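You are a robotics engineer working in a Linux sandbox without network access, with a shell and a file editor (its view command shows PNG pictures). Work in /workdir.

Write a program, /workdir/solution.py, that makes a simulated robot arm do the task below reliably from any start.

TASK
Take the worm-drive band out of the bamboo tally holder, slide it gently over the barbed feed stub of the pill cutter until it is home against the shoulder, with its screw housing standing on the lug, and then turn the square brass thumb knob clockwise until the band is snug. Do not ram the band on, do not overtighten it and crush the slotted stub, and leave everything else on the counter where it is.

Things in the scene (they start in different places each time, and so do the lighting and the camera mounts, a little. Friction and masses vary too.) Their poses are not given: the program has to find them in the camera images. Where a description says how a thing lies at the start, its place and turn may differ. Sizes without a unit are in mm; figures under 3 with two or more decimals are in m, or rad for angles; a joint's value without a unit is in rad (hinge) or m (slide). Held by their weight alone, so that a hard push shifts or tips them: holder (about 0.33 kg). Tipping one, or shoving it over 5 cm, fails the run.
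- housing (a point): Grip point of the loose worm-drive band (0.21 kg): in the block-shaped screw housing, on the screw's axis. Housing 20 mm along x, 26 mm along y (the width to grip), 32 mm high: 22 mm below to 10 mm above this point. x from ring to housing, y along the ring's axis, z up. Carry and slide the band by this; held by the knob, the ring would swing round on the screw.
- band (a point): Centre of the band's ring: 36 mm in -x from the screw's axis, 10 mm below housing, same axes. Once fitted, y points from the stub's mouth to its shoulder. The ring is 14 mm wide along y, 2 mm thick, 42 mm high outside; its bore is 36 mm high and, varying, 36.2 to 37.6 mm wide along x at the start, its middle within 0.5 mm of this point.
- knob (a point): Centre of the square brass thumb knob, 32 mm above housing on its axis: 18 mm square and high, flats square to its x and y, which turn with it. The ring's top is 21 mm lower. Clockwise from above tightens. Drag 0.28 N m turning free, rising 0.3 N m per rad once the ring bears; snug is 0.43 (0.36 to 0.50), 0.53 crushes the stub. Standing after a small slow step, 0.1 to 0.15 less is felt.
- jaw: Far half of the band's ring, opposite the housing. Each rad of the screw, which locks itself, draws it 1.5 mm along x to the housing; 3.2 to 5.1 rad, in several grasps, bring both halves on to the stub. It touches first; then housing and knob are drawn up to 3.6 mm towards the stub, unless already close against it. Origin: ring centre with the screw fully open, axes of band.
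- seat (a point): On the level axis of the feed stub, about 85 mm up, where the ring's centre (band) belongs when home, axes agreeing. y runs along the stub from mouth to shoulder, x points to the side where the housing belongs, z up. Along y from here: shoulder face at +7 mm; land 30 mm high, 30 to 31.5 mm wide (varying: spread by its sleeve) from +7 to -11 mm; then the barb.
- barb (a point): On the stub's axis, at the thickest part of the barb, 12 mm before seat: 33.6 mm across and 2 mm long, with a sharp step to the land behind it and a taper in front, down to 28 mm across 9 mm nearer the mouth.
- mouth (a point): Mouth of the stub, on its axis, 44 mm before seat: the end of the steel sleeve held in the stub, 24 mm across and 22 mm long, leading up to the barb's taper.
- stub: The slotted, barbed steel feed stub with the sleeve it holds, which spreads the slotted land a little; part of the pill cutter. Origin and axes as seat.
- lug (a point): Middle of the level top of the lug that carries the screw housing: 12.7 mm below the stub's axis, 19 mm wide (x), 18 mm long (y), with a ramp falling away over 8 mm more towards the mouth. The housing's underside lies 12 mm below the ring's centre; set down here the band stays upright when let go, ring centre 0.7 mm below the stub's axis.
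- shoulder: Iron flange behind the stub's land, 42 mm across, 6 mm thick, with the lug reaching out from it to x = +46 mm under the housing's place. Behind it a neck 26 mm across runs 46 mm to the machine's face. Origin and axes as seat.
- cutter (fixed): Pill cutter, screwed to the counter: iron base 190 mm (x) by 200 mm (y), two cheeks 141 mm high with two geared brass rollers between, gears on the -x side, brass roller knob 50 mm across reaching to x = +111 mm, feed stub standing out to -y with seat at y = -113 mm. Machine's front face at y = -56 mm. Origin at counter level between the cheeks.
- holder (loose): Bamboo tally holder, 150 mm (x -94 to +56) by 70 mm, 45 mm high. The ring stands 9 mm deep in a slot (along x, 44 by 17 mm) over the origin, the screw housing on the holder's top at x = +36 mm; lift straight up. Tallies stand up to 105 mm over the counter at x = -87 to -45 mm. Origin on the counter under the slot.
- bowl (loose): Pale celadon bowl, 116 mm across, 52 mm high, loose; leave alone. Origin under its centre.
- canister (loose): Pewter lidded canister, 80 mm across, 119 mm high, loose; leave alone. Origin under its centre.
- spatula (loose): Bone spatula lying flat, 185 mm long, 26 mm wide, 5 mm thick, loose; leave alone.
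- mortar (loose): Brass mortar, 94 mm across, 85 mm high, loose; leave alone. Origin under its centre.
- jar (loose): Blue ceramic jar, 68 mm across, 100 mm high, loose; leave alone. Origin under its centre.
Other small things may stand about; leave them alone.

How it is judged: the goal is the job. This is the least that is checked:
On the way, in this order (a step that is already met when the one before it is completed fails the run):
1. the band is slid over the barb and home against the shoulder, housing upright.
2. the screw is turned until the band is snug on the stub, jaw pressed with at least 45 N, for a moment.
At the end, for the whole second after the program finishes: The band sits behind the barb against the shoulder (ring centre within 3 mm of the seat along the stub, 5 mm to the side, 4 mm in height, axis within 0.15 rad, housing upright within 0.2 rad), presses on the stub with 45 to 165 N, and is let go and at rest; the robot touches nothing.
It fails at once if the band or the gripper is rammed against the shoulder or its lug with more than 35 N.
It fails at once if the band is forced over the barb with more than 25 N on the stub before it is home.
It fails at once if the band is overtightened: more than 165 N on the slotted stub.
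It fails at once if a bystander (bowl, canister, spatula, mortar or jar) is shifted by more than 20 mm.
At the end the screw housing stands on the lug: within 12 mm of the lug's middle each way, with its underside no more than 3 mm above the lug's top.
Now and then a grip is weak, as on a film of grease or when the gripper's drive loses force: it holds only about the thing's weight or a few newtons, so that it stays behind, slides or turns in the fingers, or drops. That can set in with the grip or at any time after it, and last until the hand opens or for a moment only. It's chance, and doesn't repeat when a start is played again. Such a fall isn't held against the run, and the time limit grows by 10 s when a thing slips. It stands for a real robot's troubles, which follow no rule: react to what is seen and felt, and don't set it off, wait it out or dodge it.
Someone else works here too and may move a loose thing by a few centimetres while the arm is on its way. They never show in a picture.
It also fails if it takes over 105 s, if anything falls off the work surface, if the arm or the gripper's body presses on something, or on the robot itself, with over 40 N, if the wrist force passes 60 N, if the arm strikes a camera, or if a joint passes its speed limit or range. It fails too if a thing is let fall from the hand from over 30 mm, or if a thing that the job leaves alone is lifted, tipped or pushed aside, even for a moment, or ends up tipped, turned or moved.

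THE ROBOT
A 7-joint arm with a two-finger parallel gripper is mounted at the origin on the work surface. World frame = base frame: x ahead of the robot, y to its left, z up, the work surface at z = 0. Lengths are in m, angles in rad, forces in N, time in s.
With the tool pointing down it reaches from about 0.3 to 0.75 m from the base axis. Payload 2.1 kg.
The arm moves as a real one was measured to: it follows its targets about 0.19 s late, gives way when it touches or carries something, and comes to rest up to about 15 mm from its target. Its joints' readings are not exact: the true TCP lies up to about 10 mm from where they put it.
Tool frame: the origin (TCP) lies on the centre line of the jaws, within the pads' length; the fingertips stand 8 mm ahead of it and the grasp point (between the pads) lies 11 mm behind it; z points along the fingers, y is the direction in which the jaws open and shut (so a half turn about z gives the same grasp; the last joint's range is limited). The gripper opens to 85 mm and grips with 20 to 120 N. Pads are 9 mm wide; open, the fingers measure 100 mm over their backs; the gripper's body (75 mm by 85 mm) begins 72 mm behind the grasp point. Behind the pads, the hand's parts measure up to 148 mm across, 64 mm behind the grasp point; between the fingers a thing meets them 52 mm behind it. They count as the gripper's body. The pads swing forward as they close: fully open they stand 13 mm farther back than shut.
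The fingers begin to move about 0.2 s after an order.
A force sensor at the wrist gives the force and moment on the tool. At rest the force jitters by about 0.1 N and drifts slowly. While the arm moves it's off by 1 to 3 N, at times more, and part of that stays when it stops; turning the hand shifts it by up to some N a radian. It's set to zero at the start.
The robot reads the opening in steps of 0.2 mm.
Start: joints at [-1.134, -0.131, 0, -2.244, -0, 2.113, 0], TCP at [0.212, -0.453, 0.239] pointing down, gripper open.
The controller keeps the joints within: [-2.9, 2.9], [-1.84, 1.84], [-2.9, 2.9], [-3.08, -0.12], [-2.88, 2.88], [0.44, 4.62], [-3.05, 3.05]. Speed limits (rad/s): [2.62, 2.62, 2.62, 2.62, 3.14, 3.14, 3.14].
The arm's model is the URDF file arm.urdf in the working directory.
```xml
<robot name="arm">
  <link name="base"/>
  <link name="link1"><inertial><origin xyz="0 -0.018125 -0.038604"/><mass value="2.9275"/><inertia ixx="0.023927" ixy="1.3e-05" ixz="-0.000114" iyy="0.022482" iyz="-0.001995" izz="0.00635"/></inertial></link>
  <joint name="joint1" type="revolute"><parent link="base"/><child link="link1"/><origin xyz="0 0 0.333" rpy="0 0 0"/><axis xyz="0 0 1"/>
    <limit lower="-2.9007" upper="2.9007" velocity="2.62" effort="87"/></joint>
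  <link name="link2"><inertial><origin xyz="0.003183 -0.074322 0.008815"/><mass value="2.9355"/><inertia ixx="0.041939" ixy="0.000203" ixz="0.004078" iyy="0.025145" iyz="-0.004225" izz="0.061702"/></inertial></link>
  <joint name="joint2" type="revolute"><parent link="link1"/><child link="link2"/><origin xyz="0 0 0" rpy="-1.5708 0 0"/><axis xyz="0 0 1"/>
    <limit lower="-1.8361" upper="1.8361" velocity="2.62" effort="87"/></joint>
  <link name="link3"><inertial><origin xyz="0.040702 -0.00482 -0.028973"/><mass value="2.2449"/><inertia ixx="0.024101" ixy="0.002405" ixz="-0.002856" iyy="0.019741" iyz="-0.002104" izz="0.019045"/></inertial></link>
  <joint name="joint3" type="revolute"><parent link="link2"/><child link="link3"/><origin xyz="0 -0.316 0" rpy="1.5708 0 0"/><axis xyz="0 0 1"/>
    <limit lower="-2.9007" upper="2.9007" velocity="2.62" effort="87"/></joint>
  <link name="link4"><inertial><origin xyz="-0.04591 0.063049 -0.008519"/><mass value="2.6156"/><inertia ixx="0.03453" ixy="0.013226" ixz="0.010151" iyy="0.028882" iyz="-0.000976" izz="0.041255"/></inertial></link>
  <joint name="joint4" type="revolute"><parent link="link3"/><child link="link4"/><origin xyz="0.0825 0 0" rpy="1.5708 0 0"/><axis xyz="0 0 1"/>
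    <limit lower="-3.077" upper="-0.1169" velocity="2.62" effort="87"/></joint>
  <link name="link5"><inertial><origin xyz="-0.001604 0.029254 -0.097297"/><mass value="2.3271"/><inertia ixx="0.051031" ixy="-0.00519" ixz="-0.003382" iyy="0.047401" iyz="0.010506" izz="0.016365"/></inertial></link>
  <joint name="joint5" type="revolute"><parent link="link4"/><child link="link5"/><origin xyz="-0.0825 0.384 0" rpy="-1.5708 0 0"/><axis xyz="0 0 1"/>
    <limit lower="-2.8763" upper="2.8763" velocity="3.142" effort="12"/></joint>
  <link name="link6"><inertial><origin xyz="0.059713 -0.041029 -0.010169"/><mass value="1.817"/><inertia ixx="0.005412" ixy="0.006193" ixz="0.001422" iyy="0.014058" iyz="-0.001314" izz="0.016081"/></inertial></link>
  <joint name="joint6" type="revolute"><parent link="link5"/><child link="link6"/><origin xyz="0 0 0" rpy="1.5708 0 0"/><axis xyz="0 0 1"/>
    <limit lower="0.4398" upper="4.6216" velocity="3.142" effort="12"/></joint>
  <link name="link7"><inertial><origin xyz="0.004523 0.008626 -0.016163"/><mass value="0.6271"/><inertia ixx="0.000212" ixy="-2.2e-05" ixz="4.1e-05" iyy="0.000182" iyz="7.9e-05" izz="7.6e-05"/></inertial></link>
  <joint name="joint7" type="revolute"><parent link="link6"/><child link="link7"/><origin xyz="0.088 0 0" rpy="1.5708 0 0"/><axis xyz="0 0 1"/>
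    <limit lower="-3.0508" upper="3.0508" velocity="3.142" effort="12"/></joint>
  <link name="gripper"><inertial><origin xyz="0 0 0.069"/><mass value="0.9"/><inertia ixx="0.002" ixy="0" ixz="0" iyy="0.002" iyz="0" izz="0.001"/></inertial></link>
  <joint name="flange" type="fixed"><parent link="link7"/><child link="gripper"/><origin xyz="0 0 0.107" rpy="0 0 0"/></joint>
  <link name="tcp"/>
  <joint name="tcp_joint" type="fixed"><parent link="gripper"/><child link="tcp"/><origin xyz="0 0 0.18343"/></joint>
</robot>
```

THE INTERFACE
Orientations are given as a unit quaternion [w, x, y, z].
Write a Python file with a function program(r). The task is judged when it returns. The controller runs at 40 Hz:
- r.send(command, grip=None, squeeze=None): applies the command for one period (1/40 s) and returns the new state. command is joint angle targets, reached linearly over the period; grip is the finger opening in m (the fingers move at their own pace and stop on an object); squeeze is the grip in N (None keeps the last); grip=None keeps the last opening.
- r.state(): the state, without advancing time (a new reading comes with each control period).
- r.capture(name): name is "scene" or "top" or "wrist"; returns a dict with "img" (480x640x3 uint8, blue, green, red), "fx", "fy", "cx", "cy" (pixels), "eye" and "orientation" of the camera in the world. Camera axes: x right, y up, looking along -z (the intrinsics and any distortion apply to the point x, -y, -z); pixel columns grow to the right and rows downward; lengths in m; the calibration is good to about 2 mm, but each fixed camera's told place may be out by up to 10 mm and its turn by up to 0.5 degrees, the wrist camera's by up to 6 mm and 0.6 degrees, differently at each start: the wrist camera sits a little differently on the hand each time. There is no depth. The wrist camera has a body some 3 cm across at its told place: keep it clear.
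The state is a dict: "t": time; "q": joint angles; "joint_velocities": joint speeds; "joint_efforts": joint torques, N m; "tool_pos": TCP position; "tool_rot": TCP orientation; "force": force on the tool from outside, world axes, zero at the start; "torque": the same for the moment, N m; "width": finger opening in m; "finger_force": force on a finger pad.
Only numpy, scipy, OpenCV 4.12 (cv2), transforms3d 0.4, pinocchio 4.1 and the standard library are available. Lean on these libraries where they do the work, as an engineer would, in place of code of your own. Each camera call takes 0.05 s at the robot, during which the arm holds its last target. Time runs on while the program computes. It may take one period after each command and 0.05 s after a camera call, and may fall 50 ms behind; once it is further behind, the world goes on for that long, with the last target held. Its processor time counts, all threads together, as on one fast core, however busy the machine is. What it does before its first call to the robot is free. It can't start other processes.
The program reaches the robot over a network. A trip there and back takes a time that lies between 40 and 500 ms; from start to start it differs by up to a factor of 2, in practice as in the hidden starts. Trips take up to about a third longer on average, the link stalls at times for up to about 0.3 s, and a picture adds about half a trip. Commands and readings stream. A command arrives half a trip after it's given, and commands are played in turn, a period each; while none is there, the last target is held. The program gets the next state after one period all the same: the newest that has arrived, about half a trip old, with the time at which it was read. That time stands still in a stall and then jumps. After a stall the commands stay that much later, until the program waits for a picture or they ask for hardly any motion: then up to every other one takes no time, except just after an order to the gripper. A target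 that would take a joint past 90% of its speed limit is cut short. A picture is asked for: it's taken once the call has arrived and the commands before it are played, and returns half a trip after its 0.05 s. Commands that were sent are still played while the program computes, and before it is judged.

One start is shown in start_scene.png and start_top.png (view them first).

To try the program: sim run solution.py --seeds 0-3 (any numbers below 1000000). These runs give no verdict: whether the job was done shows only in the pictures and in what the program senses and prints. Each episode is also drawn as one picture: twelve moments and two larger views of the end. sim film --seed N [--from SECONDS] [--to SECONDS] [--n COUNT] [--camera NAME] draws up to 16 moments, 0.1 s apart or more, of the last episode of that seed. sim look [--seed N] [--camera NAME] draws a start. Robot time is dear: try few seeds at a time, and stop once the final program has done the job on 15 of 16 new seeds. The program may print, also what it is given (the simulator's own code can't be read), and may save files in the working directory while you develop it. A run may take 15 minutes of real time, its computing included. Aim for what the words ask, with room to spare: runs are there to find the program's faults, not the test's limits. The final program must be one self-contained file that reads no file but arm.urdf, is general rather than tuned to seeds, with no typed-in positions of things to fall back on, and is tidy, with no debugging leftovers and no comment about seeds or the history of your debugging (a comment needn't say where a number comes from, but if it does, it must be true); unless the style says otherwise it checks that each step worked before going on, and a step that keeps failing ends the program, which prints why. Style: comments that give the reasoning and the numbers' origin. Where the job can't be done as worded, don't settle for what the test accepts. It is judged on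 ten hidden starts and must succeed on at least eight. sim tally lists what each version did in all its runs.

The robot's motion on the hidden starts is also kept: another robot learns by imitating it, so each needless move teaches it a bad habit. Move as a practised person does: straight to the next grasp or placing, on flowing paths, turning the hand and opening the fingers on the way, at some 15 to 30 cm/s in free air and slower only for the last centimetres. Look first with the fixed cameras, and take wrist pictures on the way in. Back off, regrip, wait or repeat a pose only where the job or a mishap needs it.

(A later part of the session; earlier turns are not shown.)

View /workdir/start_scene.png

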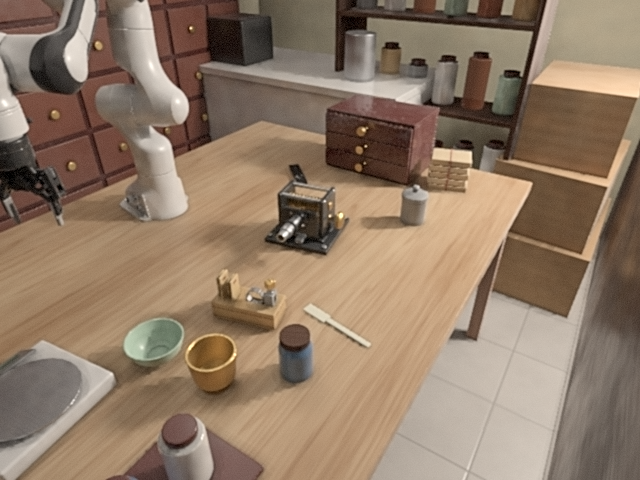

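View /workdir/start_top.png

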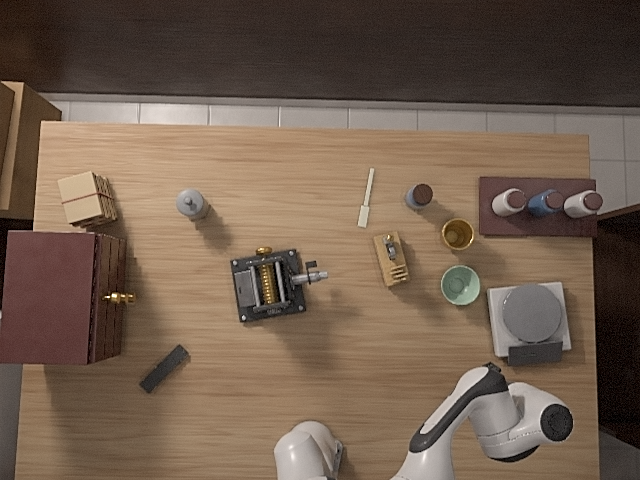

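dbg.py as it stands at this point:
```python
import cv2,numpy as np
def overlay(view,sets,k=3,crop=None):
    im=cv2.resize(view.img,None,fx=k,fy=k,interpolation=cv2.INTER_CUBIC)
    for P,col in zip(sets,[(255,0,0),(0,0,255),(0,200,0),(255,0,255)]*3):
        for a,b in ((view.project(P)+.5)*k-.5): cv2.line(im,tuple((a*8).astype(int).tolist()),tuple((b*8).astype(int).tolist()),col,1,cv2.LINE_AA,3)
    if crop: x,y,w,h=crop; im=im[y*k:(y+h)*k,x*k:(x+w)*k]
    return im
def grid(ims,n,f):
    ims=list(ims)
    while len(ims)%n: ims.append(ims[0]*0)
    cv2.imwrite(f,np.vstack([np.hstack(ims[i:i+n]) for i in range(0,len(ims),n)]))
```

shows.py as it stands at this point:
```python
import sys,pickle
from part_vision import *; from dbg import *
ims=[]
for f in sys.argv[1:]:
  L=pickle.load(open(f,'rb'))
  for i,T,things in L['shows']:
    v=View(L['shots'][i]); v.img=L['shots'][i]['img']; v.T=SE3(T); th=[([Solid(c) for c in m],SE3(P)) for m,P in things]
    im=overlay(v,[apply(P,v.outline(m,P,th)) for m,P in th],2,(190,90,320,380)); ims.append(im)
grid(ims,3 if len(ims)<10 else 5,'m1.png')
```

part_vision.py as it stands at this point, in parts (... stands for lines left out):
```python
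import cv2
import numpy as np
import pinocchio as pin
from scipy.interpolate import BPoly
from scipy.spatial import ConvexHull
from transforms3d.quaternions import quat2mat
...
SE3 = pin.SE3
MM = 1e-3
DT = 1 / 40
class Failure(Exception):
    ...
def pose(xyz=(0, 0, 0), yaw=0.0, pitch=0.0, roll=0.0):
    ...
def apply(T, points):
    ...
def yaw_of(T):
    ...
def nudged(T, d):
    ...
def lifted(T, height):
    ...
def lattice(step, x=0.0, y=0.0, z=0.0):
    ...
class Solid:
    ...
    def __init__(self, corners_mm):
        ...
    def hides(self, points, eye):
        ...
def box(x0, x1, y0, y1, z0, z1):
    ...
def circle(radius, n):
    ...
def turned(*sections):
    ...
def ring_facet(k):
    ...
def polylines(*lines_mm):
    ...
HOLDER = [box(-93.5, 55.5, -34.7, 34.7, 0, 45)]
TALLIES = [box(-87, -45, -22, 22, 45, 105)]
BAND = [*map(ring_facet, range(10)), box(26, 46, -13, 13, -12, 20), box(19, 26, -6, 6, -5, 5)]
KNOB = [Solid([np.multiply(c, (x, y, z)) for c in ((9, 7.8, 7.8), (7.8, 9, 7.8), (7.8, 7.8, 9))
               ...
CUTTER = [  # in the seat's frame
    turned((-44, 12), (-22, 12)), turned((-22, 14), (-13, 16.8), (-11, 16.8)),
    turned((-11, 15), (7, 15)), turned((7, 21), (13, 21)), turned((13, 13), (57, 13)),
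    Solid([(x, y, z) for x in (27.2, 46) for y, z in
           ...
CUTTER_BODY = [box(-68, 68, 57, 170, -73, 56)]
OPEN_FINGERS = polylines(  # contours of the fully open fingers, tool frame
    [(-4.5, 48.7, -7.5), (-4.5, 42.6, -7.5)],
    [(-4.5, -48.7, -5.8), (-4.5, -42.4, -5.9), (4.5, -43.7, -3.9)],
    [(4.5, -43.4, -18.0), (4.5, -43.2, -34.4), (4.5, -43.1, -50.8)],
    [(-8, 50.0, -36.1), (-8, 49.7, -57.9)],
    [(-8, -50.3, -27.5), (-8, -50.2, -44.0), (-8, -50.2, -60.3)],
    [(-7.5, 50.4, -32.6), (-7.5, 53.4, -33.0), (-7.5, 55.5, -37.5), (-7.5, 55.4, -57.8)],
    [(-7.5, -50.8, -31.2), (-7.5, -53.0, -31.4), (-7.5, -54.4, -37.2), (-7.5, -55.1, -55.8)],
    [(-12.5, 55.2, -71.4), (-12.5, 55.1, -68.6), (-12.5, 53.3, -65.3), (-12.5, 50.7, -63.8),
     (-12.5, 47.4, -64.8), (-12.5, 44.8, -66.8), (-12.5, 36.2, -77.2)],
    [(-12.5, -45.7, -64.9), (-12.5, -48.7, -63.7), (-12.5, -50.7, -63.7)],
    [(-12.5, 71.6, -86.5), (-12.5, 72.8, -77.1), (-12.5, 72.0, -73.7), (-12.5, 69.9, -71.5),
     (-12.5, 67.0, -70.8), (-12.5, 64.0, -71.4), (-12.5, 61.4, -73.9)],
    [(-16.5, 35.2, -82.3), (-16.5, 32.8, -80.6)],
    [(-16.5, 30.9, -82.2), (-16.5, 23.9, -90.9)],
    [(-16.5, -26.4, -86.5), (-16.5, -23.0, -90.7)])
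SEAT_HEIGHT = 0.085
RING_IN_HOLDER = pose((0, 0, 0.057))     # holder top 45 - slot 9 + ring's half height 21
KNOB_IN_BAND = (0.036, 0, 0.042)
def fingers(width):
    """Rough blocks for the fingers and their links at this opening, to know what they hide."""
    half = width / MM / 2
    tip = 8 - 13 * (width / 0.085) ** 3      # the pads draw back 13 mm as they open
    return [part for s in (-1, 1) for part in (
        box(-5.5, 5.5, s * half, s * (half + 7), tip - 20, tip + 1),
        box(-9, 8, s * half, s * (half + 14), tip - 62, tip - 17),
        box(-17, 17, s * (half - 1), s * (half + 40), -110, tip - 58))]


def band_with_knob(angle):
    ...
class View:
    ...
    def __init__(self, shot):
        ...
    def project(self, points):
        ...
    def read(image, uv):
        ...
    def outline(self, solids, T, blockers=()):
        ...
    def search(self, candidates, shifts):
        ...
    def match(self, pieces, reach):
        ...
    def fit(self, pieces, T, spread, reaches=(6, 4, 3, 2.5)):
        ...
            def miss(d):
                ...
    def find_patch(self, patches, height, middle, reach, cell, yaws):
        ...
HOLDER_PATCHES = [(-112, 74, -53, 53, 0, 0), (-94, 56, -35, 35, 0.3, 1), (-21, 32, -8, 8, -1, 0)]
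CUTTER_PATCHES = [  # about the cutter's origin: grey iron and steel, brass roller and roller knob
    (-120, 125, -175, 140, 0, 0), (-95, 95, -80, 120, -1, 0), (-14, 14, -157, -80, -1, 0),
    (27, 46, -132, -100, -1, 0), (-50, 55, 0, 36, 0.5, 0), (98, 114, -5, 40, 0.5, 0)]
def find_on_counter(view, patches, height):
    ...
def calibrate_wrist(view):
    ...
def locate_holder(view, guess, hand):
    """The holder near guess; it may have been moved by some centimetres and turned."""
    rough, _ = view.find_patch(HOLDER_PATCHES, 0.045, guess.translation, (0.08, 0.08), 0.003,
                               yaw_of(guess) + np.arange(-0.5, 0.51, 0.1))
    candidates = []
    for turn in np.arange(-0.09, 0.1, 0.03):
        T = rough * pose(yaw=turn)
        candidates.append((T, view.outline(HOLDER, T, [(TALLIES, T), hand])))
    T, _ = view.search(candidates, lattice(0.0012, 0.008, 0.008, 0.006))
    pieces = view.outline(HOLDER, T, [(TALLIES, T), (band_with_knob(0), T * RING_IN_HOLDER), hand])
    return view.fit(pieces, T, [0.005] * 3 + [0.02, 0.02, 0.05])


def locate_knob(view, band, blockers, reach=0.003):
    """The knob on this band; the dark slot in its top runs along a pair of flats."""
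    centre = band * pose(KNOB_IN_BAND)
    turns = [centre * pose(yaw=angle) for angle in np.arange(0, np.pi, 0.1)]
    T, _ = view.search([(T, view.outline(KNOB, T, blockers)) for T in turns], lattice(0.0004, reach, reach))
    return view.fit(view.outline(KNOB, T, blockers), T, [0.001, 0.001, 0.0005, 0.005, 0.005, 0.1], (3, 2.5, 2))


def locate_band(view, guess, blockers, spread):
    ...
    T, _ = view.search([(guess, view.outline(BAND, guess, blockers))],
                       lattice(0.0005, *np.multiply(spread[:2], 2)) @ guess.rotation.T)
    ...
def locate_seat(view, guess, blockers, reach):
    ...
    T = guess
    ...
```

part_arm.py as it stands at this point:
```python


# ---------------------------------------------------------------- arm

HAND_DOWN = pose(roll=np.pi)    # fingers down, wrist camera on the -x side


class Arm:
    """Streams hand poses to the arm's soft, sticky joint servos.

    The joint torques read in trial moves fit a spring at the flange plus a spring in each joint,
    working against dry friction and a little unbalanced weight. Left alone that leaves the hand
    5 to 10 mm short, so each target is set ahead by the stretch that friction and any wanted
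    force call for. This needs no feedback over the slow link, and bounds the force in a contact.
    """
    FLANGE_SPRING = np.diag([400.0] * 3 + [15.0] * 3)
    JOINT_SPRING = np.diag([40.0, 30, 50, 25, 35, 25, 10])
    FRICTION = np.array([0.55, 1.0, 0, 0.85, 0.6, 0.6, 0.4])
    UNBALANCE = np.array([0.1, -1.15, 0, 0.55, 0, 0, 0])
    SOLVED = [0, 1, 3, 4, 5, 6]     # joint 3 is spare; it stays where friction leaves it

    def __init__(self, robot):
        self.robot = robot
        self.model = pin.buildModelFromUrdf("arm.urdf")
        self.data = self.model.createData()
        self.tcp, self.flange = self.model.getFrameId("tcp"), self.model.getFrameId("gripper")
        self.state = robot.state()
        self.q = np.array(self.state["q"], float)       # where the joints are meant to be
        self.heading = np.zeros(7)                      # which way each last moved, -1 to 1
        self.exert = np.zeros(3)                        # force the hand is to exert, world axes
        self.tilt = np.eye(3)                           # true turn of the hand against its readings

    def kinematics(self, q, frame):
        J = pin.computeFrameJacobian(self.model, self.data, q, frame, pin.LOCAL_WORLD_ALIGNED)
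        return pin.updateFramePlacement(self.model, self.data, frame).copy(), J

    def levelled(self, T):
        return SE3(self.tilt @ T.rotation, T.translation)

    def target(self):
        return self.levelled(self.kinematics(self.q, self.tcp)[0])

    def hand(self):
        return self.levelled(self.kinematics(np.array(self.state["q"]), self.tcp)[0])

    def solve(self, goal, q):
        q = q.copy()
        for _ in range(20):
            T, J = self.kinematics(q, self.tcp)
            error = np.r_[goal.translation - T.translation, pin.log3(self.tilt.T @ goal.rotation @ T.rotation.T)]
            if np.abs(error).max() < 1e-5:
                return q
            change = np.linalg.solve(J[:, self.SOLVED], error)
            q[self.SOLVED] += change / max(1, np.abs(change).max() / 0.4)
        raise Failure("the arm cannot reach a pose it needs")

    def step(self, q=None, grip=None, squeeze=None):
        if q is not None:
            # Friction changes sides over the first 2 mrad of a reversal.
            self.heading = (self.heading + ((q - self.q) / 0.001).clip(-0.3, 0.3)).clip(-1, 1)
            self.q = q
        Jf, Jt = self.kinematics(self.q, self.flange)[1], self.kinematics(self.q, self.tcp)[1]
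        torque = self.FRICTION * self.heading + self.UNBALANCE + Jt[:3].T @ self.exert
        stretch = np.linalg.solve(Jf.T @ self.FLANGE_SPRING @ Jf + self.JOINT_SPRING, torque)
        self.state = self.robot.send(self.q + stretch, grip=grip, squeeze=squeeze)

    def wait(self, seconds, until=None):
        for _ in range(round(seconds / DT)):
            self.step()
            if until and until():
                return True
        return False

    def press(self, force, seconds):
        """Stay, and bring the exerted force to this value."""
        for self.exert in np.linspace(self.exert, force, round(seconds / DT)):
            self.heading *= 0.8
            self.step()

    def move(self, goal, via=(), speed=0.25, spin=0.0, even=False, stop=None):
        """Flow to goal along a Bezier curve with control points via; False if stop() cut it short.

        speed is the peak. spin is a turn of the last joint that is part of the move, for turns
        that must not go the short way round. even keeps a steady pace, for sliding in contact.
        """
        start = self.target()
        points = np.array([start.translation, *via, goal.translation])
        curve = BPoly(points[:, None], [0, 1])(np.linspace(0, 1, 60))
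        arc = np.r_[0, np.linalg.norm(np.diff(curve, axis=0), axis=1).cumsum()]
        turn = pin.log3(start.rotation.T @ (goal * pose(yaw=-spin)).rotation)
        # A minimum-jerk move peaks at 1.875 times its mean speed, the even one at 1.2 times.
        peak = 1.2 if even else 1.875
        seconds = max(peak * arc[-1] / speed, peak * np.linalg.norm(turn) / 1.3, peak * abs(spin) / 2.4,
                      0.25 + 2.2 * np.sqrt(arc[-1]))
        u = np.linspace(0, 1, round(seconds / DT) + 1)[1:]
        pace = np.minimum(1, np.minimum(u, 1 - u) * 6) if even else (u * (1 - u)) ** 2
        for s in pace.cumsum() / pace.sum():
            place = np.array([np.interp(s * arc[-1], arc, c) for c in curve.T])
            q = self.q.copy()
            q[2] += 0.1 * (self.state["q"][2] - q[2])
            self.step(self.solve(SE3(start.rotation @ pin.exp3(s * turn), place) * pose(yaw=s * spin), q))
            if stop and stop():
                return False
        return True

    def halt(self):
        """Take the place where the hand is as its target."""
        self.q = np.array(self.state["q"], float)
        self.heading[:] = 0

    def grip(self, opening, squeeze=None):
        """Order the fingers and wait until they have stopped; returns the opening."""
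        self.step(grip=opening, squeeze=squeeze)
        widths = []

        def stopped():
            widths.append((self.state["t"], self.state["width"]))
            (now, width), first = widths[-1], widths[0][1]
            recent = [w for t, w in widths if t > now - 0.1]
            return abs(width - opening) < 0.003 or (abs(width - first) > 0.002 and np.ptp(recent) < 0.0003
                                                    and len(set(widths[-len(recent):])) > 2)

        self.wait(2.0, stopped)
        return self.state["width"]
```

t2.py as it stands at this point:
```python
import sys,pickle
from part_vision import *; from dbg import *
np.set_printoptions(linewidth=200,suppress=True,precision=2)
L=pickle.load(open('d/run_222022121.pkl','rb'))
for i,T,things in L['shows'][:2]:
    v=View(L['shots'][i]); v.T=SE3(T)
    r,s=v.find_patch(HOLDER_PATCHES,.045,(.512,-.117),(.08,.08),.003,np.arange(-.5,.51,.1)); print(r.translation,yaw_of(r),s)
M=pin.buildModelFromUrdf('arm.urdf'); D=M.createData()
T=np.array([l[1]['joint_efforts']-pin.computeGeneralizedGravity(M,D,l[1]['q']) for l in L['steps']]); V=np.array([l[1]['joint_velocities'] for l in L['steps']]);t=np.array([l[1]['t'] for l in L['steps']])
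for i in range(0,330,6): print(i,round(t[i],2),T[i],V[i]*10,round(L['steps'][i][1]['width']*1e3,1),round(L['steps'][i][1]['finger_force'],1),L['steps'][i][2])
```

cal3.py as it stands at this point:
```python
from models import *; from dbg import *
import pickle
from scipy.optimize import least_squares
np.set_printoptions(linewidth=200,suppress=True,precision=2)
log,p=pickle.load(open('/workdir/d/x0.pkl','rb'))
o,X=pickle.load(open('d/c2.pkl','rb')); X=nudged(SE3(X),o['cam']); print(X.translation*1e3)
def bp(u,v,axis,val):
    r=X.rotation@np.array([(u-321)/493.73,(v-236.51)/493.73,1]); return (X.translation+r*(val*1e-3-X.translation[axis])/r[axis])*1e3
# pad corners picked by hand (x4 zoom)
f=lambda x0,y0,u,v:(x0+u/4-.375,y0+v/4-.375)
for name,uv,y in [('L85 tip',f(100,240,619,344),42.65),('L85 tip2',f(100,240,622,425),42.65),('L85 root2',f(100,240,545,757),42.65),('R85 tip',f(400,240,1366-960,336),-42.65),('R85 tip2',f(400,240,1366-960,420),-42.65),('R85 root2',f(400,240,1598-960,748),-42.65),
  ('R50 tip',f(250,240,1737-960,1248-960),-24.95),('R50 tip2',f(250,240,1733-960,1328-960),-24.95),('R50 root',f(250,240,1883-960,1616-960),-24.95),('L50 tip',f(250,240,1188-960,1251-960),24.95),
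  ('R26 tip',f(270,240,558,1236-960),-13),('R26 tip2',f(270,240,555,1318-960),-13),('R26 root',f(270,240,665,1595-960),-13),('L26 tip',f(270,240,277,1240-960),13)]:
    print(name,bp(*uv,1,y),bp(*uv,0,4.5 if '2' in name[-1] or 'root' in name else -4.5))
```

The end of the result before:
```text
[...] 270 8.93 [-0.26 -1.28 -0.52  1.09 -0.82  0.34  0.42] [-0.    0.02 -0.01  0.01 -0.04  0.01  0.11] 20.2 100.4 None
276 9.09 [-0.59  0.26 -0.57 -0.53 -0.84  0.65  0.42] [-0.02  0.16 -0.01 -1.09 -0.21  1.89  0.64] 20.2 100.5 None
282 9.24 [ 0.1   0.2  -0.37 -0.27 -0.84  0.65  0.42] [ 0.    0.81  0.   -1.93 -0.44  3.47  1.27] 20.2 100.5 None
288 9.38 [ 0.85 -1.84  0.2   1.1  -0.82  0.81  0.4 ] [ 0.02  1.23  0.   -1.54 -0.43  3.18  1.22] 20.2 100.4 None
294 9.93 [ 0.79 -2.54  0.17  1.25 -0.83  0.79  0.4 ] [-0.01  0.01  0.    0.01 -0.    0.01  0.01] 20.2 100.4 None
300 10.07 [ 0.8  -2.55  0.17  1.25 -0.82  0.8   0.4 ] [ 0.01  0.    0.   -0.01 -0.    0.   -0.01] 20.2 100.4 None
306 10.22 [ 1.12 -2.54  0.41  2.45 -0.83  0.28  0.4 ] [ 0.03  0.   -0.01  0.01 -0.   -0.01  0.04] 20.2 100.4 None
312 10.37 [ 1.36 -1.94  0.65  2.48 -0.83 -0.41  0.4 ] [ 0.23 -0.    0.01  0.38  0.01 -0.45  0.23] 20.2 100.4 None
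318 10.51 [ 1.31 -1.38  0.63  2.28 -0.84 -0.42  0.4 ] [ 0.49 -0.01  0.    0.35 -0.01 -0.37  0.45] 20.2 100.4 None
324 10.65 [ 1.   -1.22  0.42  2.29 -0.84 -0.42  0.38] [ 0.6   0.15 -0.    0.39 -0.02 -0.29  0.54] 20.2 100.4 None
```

```bash
cd /workdir; cat > ident.py <<'E'
import pickle,sys,numpy as np,pinocchio as pin
from scipy.signal import savgol_filter
np.set_printoptions(linewidth=200,suppress=True,precision=2)
M=pin.buildModelFromUrdf('arm.urdf'); D=M.createData(); G=M.getFrameId('gripper')
log,p=pickle.load(open('d/x0.pkl','rb'))
C=np.array([l[2] for l in log]); S=[l[3] for l in log]; t=np.array([s['t'] for s in S])
Kq=np.diag([40,30,50,25,35,25,10.]); Kx=np.diag([400.]*3+[15]*3)
AA=[];bb=[]
for a,b in ((2,130),(140,215),(590,690),(695,785),(1190,1290),(1300,1440),(1450,1640),(230,320),(335,470)):
    best=None; off=np.median(t[a:b]-np.arange(a,b)/40)
    for d in np.arange(0.05,.4,.005):
        A=[];B=[]
        for i in range(a,b):
            s=S[i]; k=(s['t']-off-d)*40; c=np.array([np.interp(k,np.arange(len(C)),C[:,j]) for j in range(7)])
            J=pin.computeFrameJacobian(M,D,s['q'],G,pin.LOCAL_WORLD_ALIGNED); v=s['joint_velocities']
            Dm=J.T@np.diag([37.]*3+[2]*3)@J+np.diag([4,6,5,5,3,2,1.])
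            B.append((J.T@Kx@J+Kq)@(c-s['q'])-(s['joint_efforts']-pin.computeGeneralizedGravity(M,D,s['q']))); A.append(Dm@v)
        A=np.ravel(A);B=np.ravel(B); r=np.abs(B-A).mean(); 
        if best is None or r<best[0]: best=(r,d,A@B/(A@A),np.abs(B).mean())
    print(a,np.array(best))
# inertia
V=np.array([s['joint_velocities'] for s in S]); Q=np.array([s['q'] for s in S]); E=np.array([s['joint_efforts'] for s in S])
tu,iu=np.unique(t,return_index=True); tt=np.arange(tu[0],tu[-1],.025); I=lambda X:np.array([np.interp(tt,tu,X[iu,j]) for j in range(7)]).T
V,Q,E=I(V),I(Q),I(E); Ac=savgol_filter(V,7,2,deriv=1,delta=.025,axis=0)
R=np.array([e-pin.rnea(M,D,q,v,a) for e,q,v,a in zip(E,Q,V,Ac)])
for j in range(7):
    m=np.abs(V[:,j])>.01
    if m.sum()>10:
        A=np.c_[Ac[m,j],V[m,j],np.sign(V[m,j]),np.ones(m.sum())]; x=np.linalg.lstsq(A,R[m,j],rcond=None)[0]; print(j,x,(A@x-R[m,j]).std())
E
python3 ident.py
```

```text
2 [0.12 0.24 0.99 1.47]
140 [0.05 0.21 1.04 0.31]
590 [0.09 0.27 1.   0.84]
695 [0.05 0.21 1.02 0.41]
1190 [0.05 0.36 0.97 0.37]
1300 [0.06 0.23 1.   0.76]
1450 [0.08 0.23 1.03 1.  ]
230 [0.07 0.22 1.04 0.67]
335 [0.06 0.24 1.04 0.89]
0 [0.19 0.17 0.7  0.2 ] 0.0765260396664633
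1 [ 0.16  0.05  0.92 -0.99] 0.09328459130337839
2 [-0.25  0.88  0.61  0.03] 0.08210179687209276
3 [0.12 0.27 0.86 0.6 ] 0.05425494362614618
5 [ 0.03 -0.13  0.6  -0.01] 0.01537291883774064
6 [ 0.04  0.05  0.4  -0.  ] 0.015759955302941518
```

```bash
cd /workdir; python3 - <<'E'
import re
s=open('part_vision.py').read()
a=s.index("    candidates = []\n    for turn in np.arange(-0.09"); b=s.index("def locate_knob")
s=s[:a]+'''    # The band is searched for with the holder, whose short ends alone could pass for wood grain.
    loaded = HOLDER + [Solid(part.corners_mm + RING_IN_HOLDER.translation / MM) for part in BAND]
    pieces = view.outline(loaded, rough, [(TALLIES, rough), hand])
    T, _ = view.search([(rough * pose(yaw=turn), pieces) for turn in np.arange(-0.12, 0.13, 0.03)],
                       lattice(0.001, 0.022, 0.007) @ rough.rotation.T)
    pieces = view.outline(HOLDER, T, [(TALLIES, T), (band_with_knob(0), T * RING_IN_HOLDER), hand])
    return view.fit(pieces, T, [0.005] * 3 + [0.02, 0.02, 0.05], (8, 6, 4, 3, 2.5))


'''+s[b:]
open('part_vision.py','w').write(s)
s=open('part_arm.py').read()
s=s.replace('''    FRICTION = np.array([0.55, 1.0, 0, 0.85, 0.6, 0.6, 0.4])
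    UNBALANCE = np.array([0.1, -1.15, 0, 0.55, 0, 0, 0])
''','''    FLANGE_DAMPER = np.diag([37.0] * 3 + [2.0] * 3)
    JOINT_DAMPER = np.diag([4.0, 6, 5, 5, 3, 2, 1])
    ROTOR_INERTIA = np.array([0.15] * 4 + [0.04] * 3)
    FRICTION = np.array([0.65, 0.92, 0, 0.86, 0.75, 0.6, 0.4])
    UNBALANCE = np.array([0.15, -1.05, 0, 0.58, -0.05, 0, 0])
''')
s=s.replace('''        self.heading = np.zeros(7) ''','''        self.rate, self.acceleration = np.zeros(7), np.zeros(7)
        self.heading = np.zeros(7) ''')
a=s.index("        if q is not None:"); b=s.index("        stretch =")
s=s[:a]+'''        change = np.zeros(7) if q is None else q - self.q
        self.q = self.q + change
        # Friction changes sides over the first 2 mrad of a reversal.
        self.heading = (self.heading + (change / 0.001).clip(-0.3, 0.3)).clip(-1, 1)
        self.acceleration += 0.7 * (((change / DT - self.rate) / DT).clip(-8, 8) - self.acceleration)
        self.rate = change / DT
        Jf, Jt = self.kinematics(self.q, self.flange)[1], self.kinematics(self.q, self.tcp)[1]
        inertia = pin.crba(self.model, self.data, self.q) + np.diag(self.ROTOR_INERTIA)
        torque = (inertia @ self.acceleration + (Jf.T @ self.FLANGE_DAMPER @ Jf + self.JOINT_DAMPER) @ self.rate
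                  + self.FRICTION * self.heading + self.UNBALANCE + Jt[:3].T @ self.exert)
'''+s[b:]
s=s.replace('''        curve = BPoly(points[:, None], [0, 1])(np.linspace(0, 1, 60))
        arc = np.r_[0, np.linalg.norm(np.diff(curve, axis=0), axis=1).cumsum()]
''','''        curve, knots = BPoly(points[:, None], [0, 1]), np.linspace(0, 1, 300)
        arc = np.r_[0, np.linalg.norm(np.diff(curve(knots), axis=0), axis=1).cumsum()]
''').replace('''place = np.array([np.interp(s * arc[-1], arc, c) for c in curve.T])''','''place = curve(np.interp(s * arc[-1], arc, knots))''')
s=s.replace("np.abs(error).max() < 1e-5","np.abs(error).max() < 1e-7").replace('''        self.heading[:] = 0
''','''        self.heading, self.rate, self.acceleration = np.zeros((3, 7))
''').replace("0.25 + 2.2 * np.sqrt","0.3 + 2.4 * np.sqrt")
open('part_arm.py','w').write(s)
E
cat > t2.py <<'E'
import sys,pickle,time
from part_vision import *; from dbg import *
exec(open('part_dev.py').read().split('def dbg')[0])
L=pickle.load(open('d/run_222022121.pkl','rb'))
sh=[(L['shots'][i],SE3(T)) for i,T,_ in L['shows'][:2]]
log,p=pickle.load(open('/workdir/d/x0.pkl','rb')); o,X=pickle.load(open('d/c2.pkl','rb'))
sh+=[(c,nudged(View(c).T,o['cam'])) for c in p[1:6]]; X=nudged(SE3(X),o['cam']); ims=[]
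for c,T in sh:
    v=View(c); v.T=T; v.img=c['img']; t=time.process_time(); hand=(fingers((c.get('s') or c['state'])['width']),T*X.inverse())
    H,q=locate_holder(v,pose((.53,-.1,0),.1),hand)
    B,K,q2=locate_band(v,H*RING_IN_HOLDER,[(HOLDER,H),hand],[0.0015, 0.001, 0.0005, 0.01, 0.01, 0.03])
    print(*map(fmt,(q,H,q2,H.inverse()*B,yaw_of(K),time.process_time()-t)))
    th=[(HOLDER,H),(BAND,B),(KNOB,K),hand]
    ims.append(overlay(v,[apply(P,v.outline(m,P,th)) for m,P in th],2,(190,90,320,380)))
grid(ims,3,'m1.png')
E
OMP_NUM_THREADS=1 python3 t2.py
```

View /workdir/m1.png

```text
0.7426 <508.2 -130.0 3.0|-0.002 0.000 0.043> 0.5839 <-1.5 0.6 57.1|-0.007 0.002 0.038> 3.082 0.148
0.7552 <508.4 -128.0 1.6|-0.004 -0.000 0.046> 0.4838 <-1.6 1.3 57.0|-0.007 0.004 0.020> 3.06 0.1563
0.7311 <507.7 -130.0 4.4|-0.004 0.002 0.044> 0.5943 <-1.4 1.5 57.0|-0.006 0.002 0.006> 3.052 0.1413
0.7507 <507.9 -127.5 3.1|-0.007 0.003 0.047> 0.6279 <-1.6 1.3 56.9|-0.007 0.002 0.002> 3.047 0.1465
0.6846 <509.0 -125.2 -0.2|0.043 -0.002 0.047> 0.4054 <-2.0 2.5 57.0|-0.001 0.005 0.022> 3.07 0.1602
0.7102 <508.2 -128.2 4.0|-0.067 0.000 0.045> 0.568 <-2.0 -1.7 56.9|0.006 -0.004 -0.012> 3.034 0.1431
0.7579 <508.2 -126.9 3.0|-0.005 0.002 0.048> 0.5725 <-1.8 1.1 56.9|-0.009 0.001 0.009> 3.052 0.1526
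```

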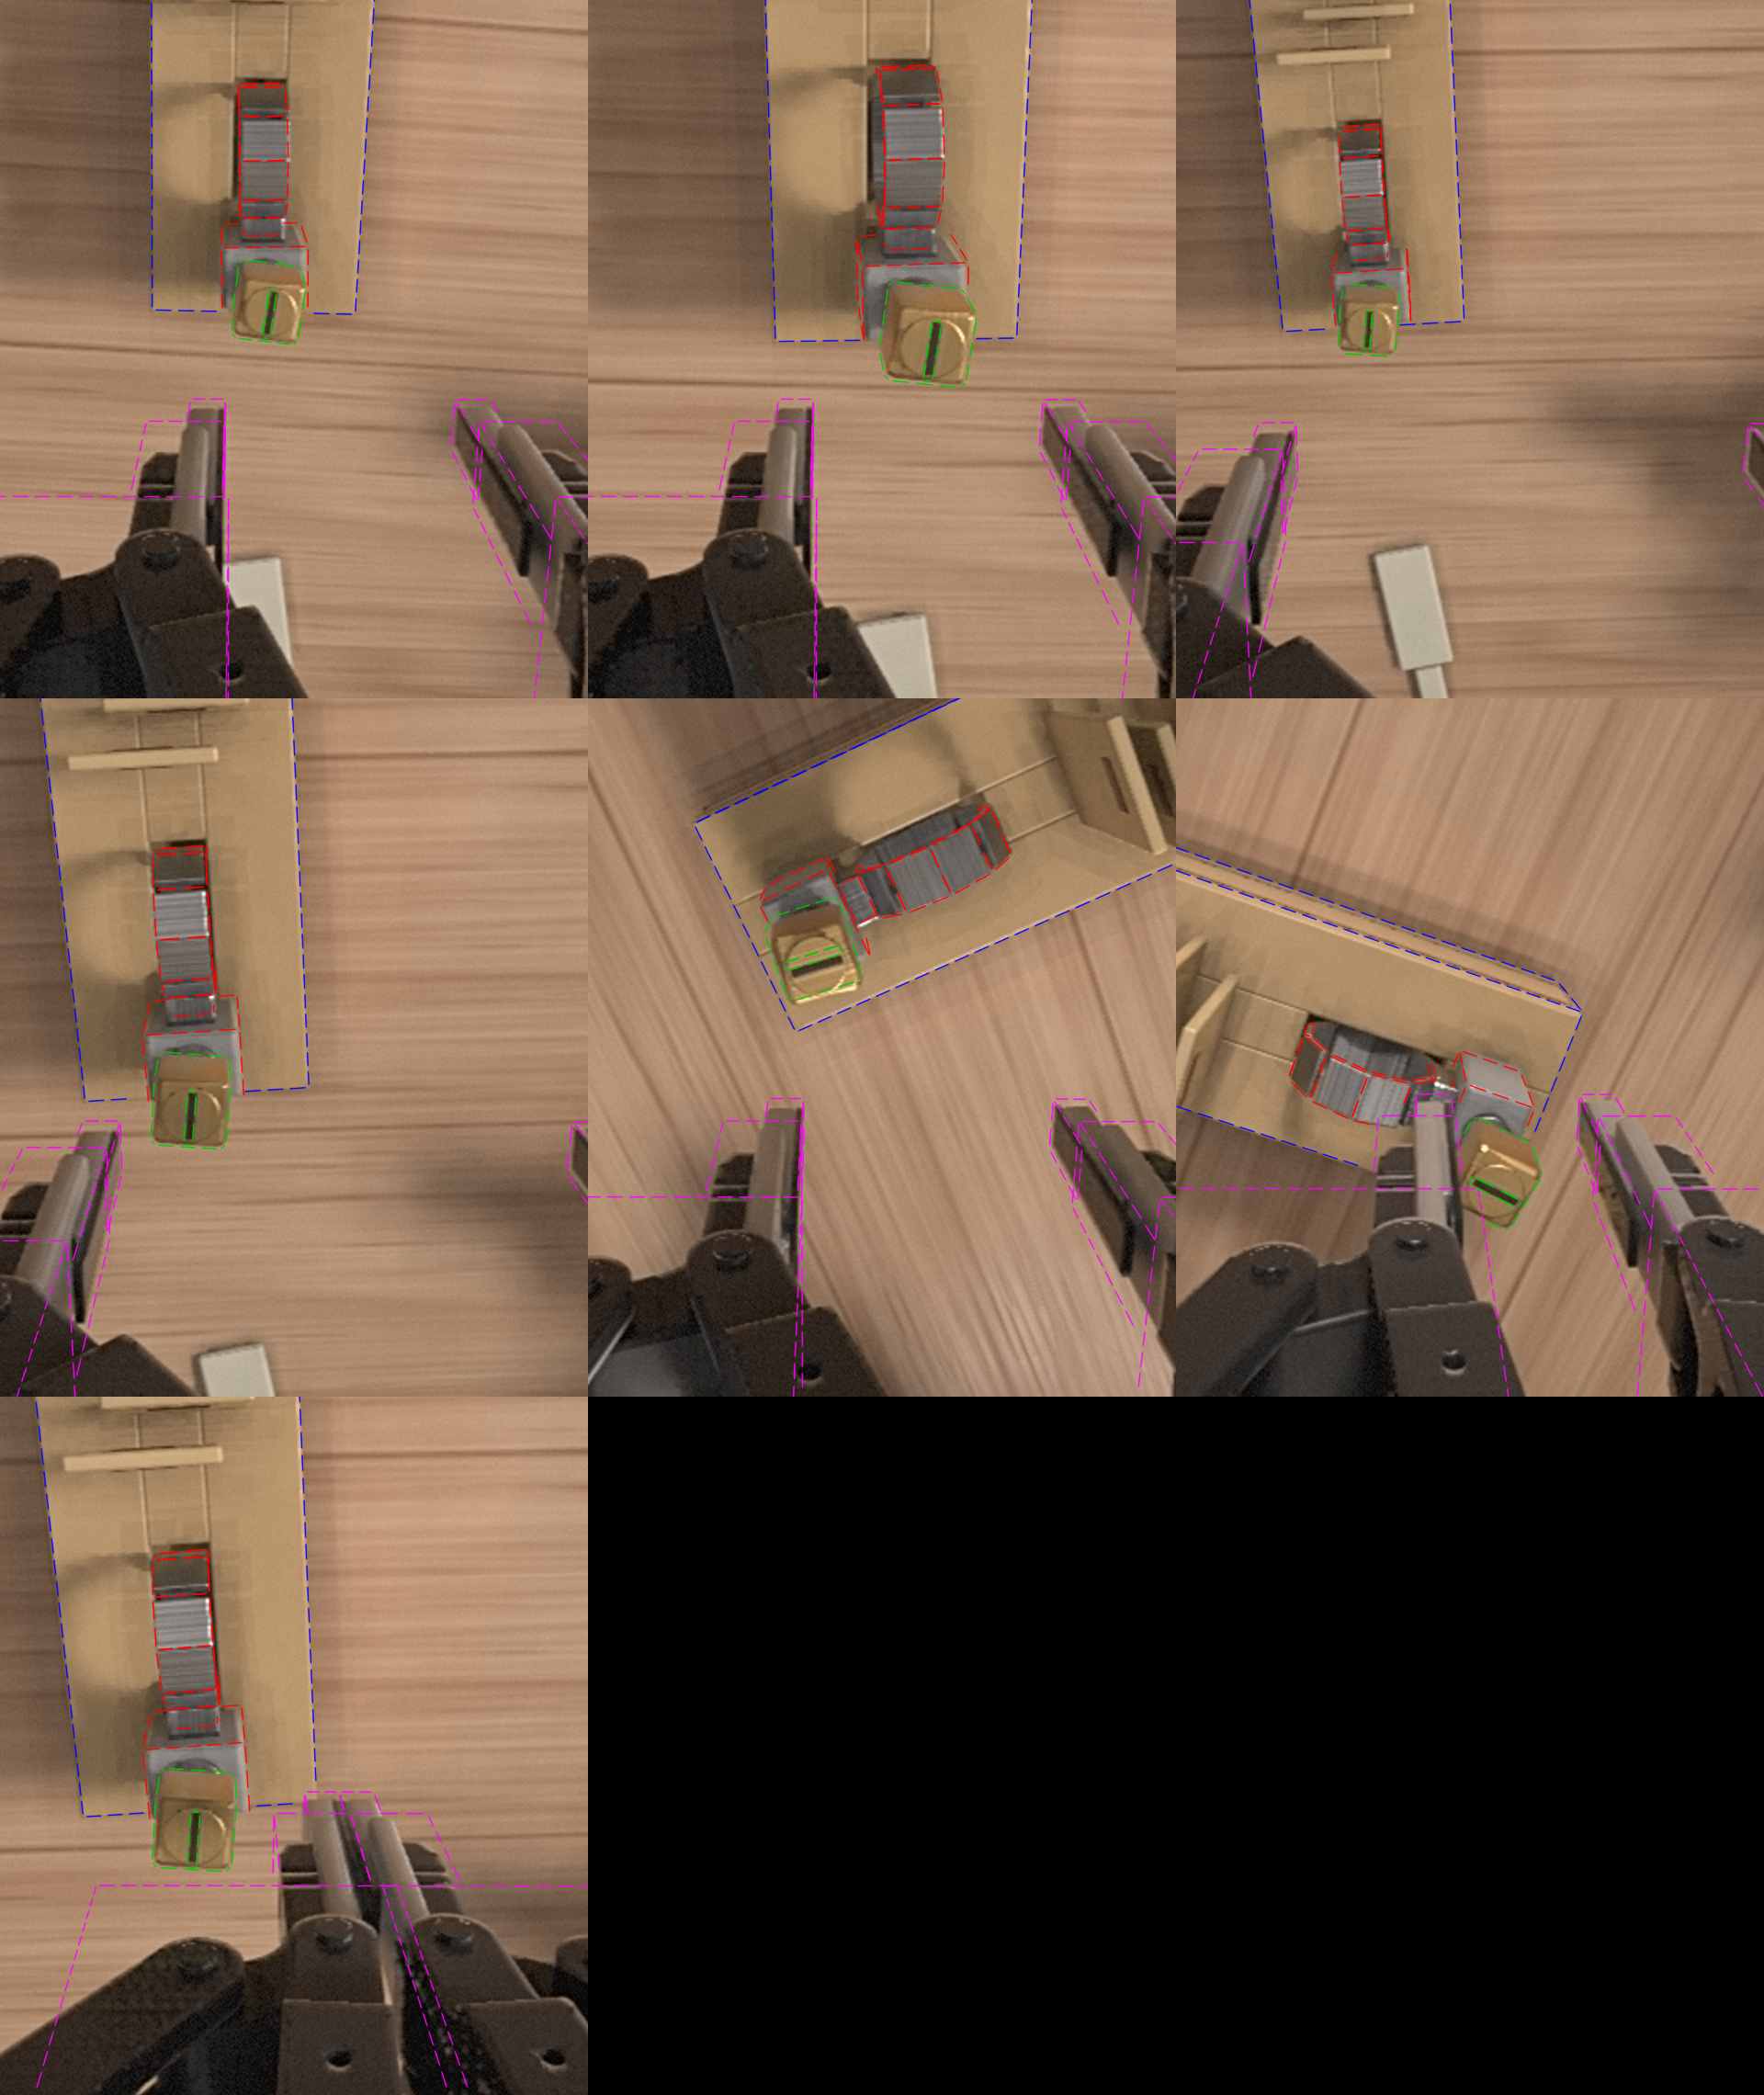

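```bash
cd /workdir; sed -i 's/tip - 62, tip - 17/tip - 68, tip - 22/; s/-110, tip - 58/-110, tip - 62/' part_vision.py; sed -i 's/\[0.0015, 0.001, 0.0005, 0.01, 0.01, 0.03\]/[0.0015, 0.0012, 0.0005, 0.025, 0.015, 0.015]/' part_job.py
cat > go.sh <<'E'
cd /workdir; cat part_vision.py part_arm.py part_job.py part_dev.py > dev.py; sim run dev.py --seeds $1 | tee -a runs.log
E
sh go.sh 0; python3 shows.py $(ls -t d/run*|head -1)
```

View /workdir/m1.png

```text
seed 0: ran (28.39 s, 1.32 s of it while the program computed)
  peaks (forces smoothed over 0.04 s; joint_speed as a share of its limit): {'wrist_N': 9.7, 'joint_speed': 0.65}
  printed:
    0.0 survey 0.6814 0.8202 0.828 <512.0 -117.0 0.0|0.000 -0.000 0.080> <614.6 118.3 85.0|0.000 0.000 -0.200>
    3.0   look err [-0.54 0.22 0.17] [0.48 -0.76 -1.78]
    3.0 holder 0.7644 <508.2 -130.0 3.0|-0.003 -0.001 0.042> band 0.449 <-2.1 0.9 57.1|-0.014 0.018 0.020> 3.062
    4.4   look err [-0.13 0.39 -0.30] [0.86 1.18 -2.15]
    4.4 holder 0.717 <508.2 -127.6 1.6|-0.003 -0.004 0.045> band 0.5053 <-1.6 1.0 57.0|-0.020 0.010 0.012> 3.054
    6.6 gripped 0.02195 [0.66 0.30 0.95] [-3.72 -1.05 1.27]
    8.2   look err [-1.00 -0.23 -0.22] [-0.07 0.05 -1.32]
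    8.2 seat 0.5224 <609.5 107.0 84.1|-0.002 -0.016 -0.244> held 0.5323 <-36.7 0.3 5.2|3.135 -0.007 0.001> rel <5.2 -63.5 46.2|-0.005 0.023 0.041> 2.982
    9.6   look err [-0.14 -0.21 -0.92] [0.06 1.20 -2.50]
    9.6 seat 0.4751 <608.9 109.4 85.2|0.002 0.002 -0.242> held 0.5277 <-34.6 0.1 8.1|3.126 -0.004 0.004> rel <2.3 -62.1 -4.0|-0.011 -0.003 -0.007> 2.984
    9.6 force [-2.39 -0.71 -2.34]
    12.2 force [-2.32 -0.51 -2.65]
    13.1 force [-3.08 -4.67 -0.15] <-1.1 0.6 -1.1|-0.004 0.001 0.002>
    13.1   look err [-0.88 0.93 -1.08] [-3.27 1.47 2.17]
    13.1 seat 0.5529 <609.8 109.9 85.4|-0.009 0.007 -0.243> held 0.5609 <-36.2 0.4 6.3|3.125 -0.008 0.005> rel <-3.5 -0.4 0.3|0.005 -0.003 0.002> 2.985
    14.9   look err [1.34 -0.26 -0.84] [-0.63 -0.15 -0.29]
    14.9 fitted 0.5516 <609.8 108.8 85.2|0.007 -0.014 -0.245> 0.6647 rel <-3.2 -0.2 0.2|-0.016 0.019 -0.001> 2.987
    18.5 knob 0.01363 [-0.37 0.58 0.33] [1.02 -5.22 0.97] [-0.34 -0.05 0.05] -2.568
    24.8 turned 5.144 4.998 [-2.10 1.36 0.55] 2.59
    26.5   look err [0.62 -0.11 -1.35] [-1.78 1.78 10.50]
    26.5 fitted 0.7395 <609.1 108.0 85.4|0.012 -0.006 -0.246> 0.5235 rel <-3.9 -0.3 -0.2|-0.019 0.010 -0.012> 1.003
    d/run_222142847.pkl
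seed 0 drawn, picture: /workdir/pics/film_5_0.png
1 run
```

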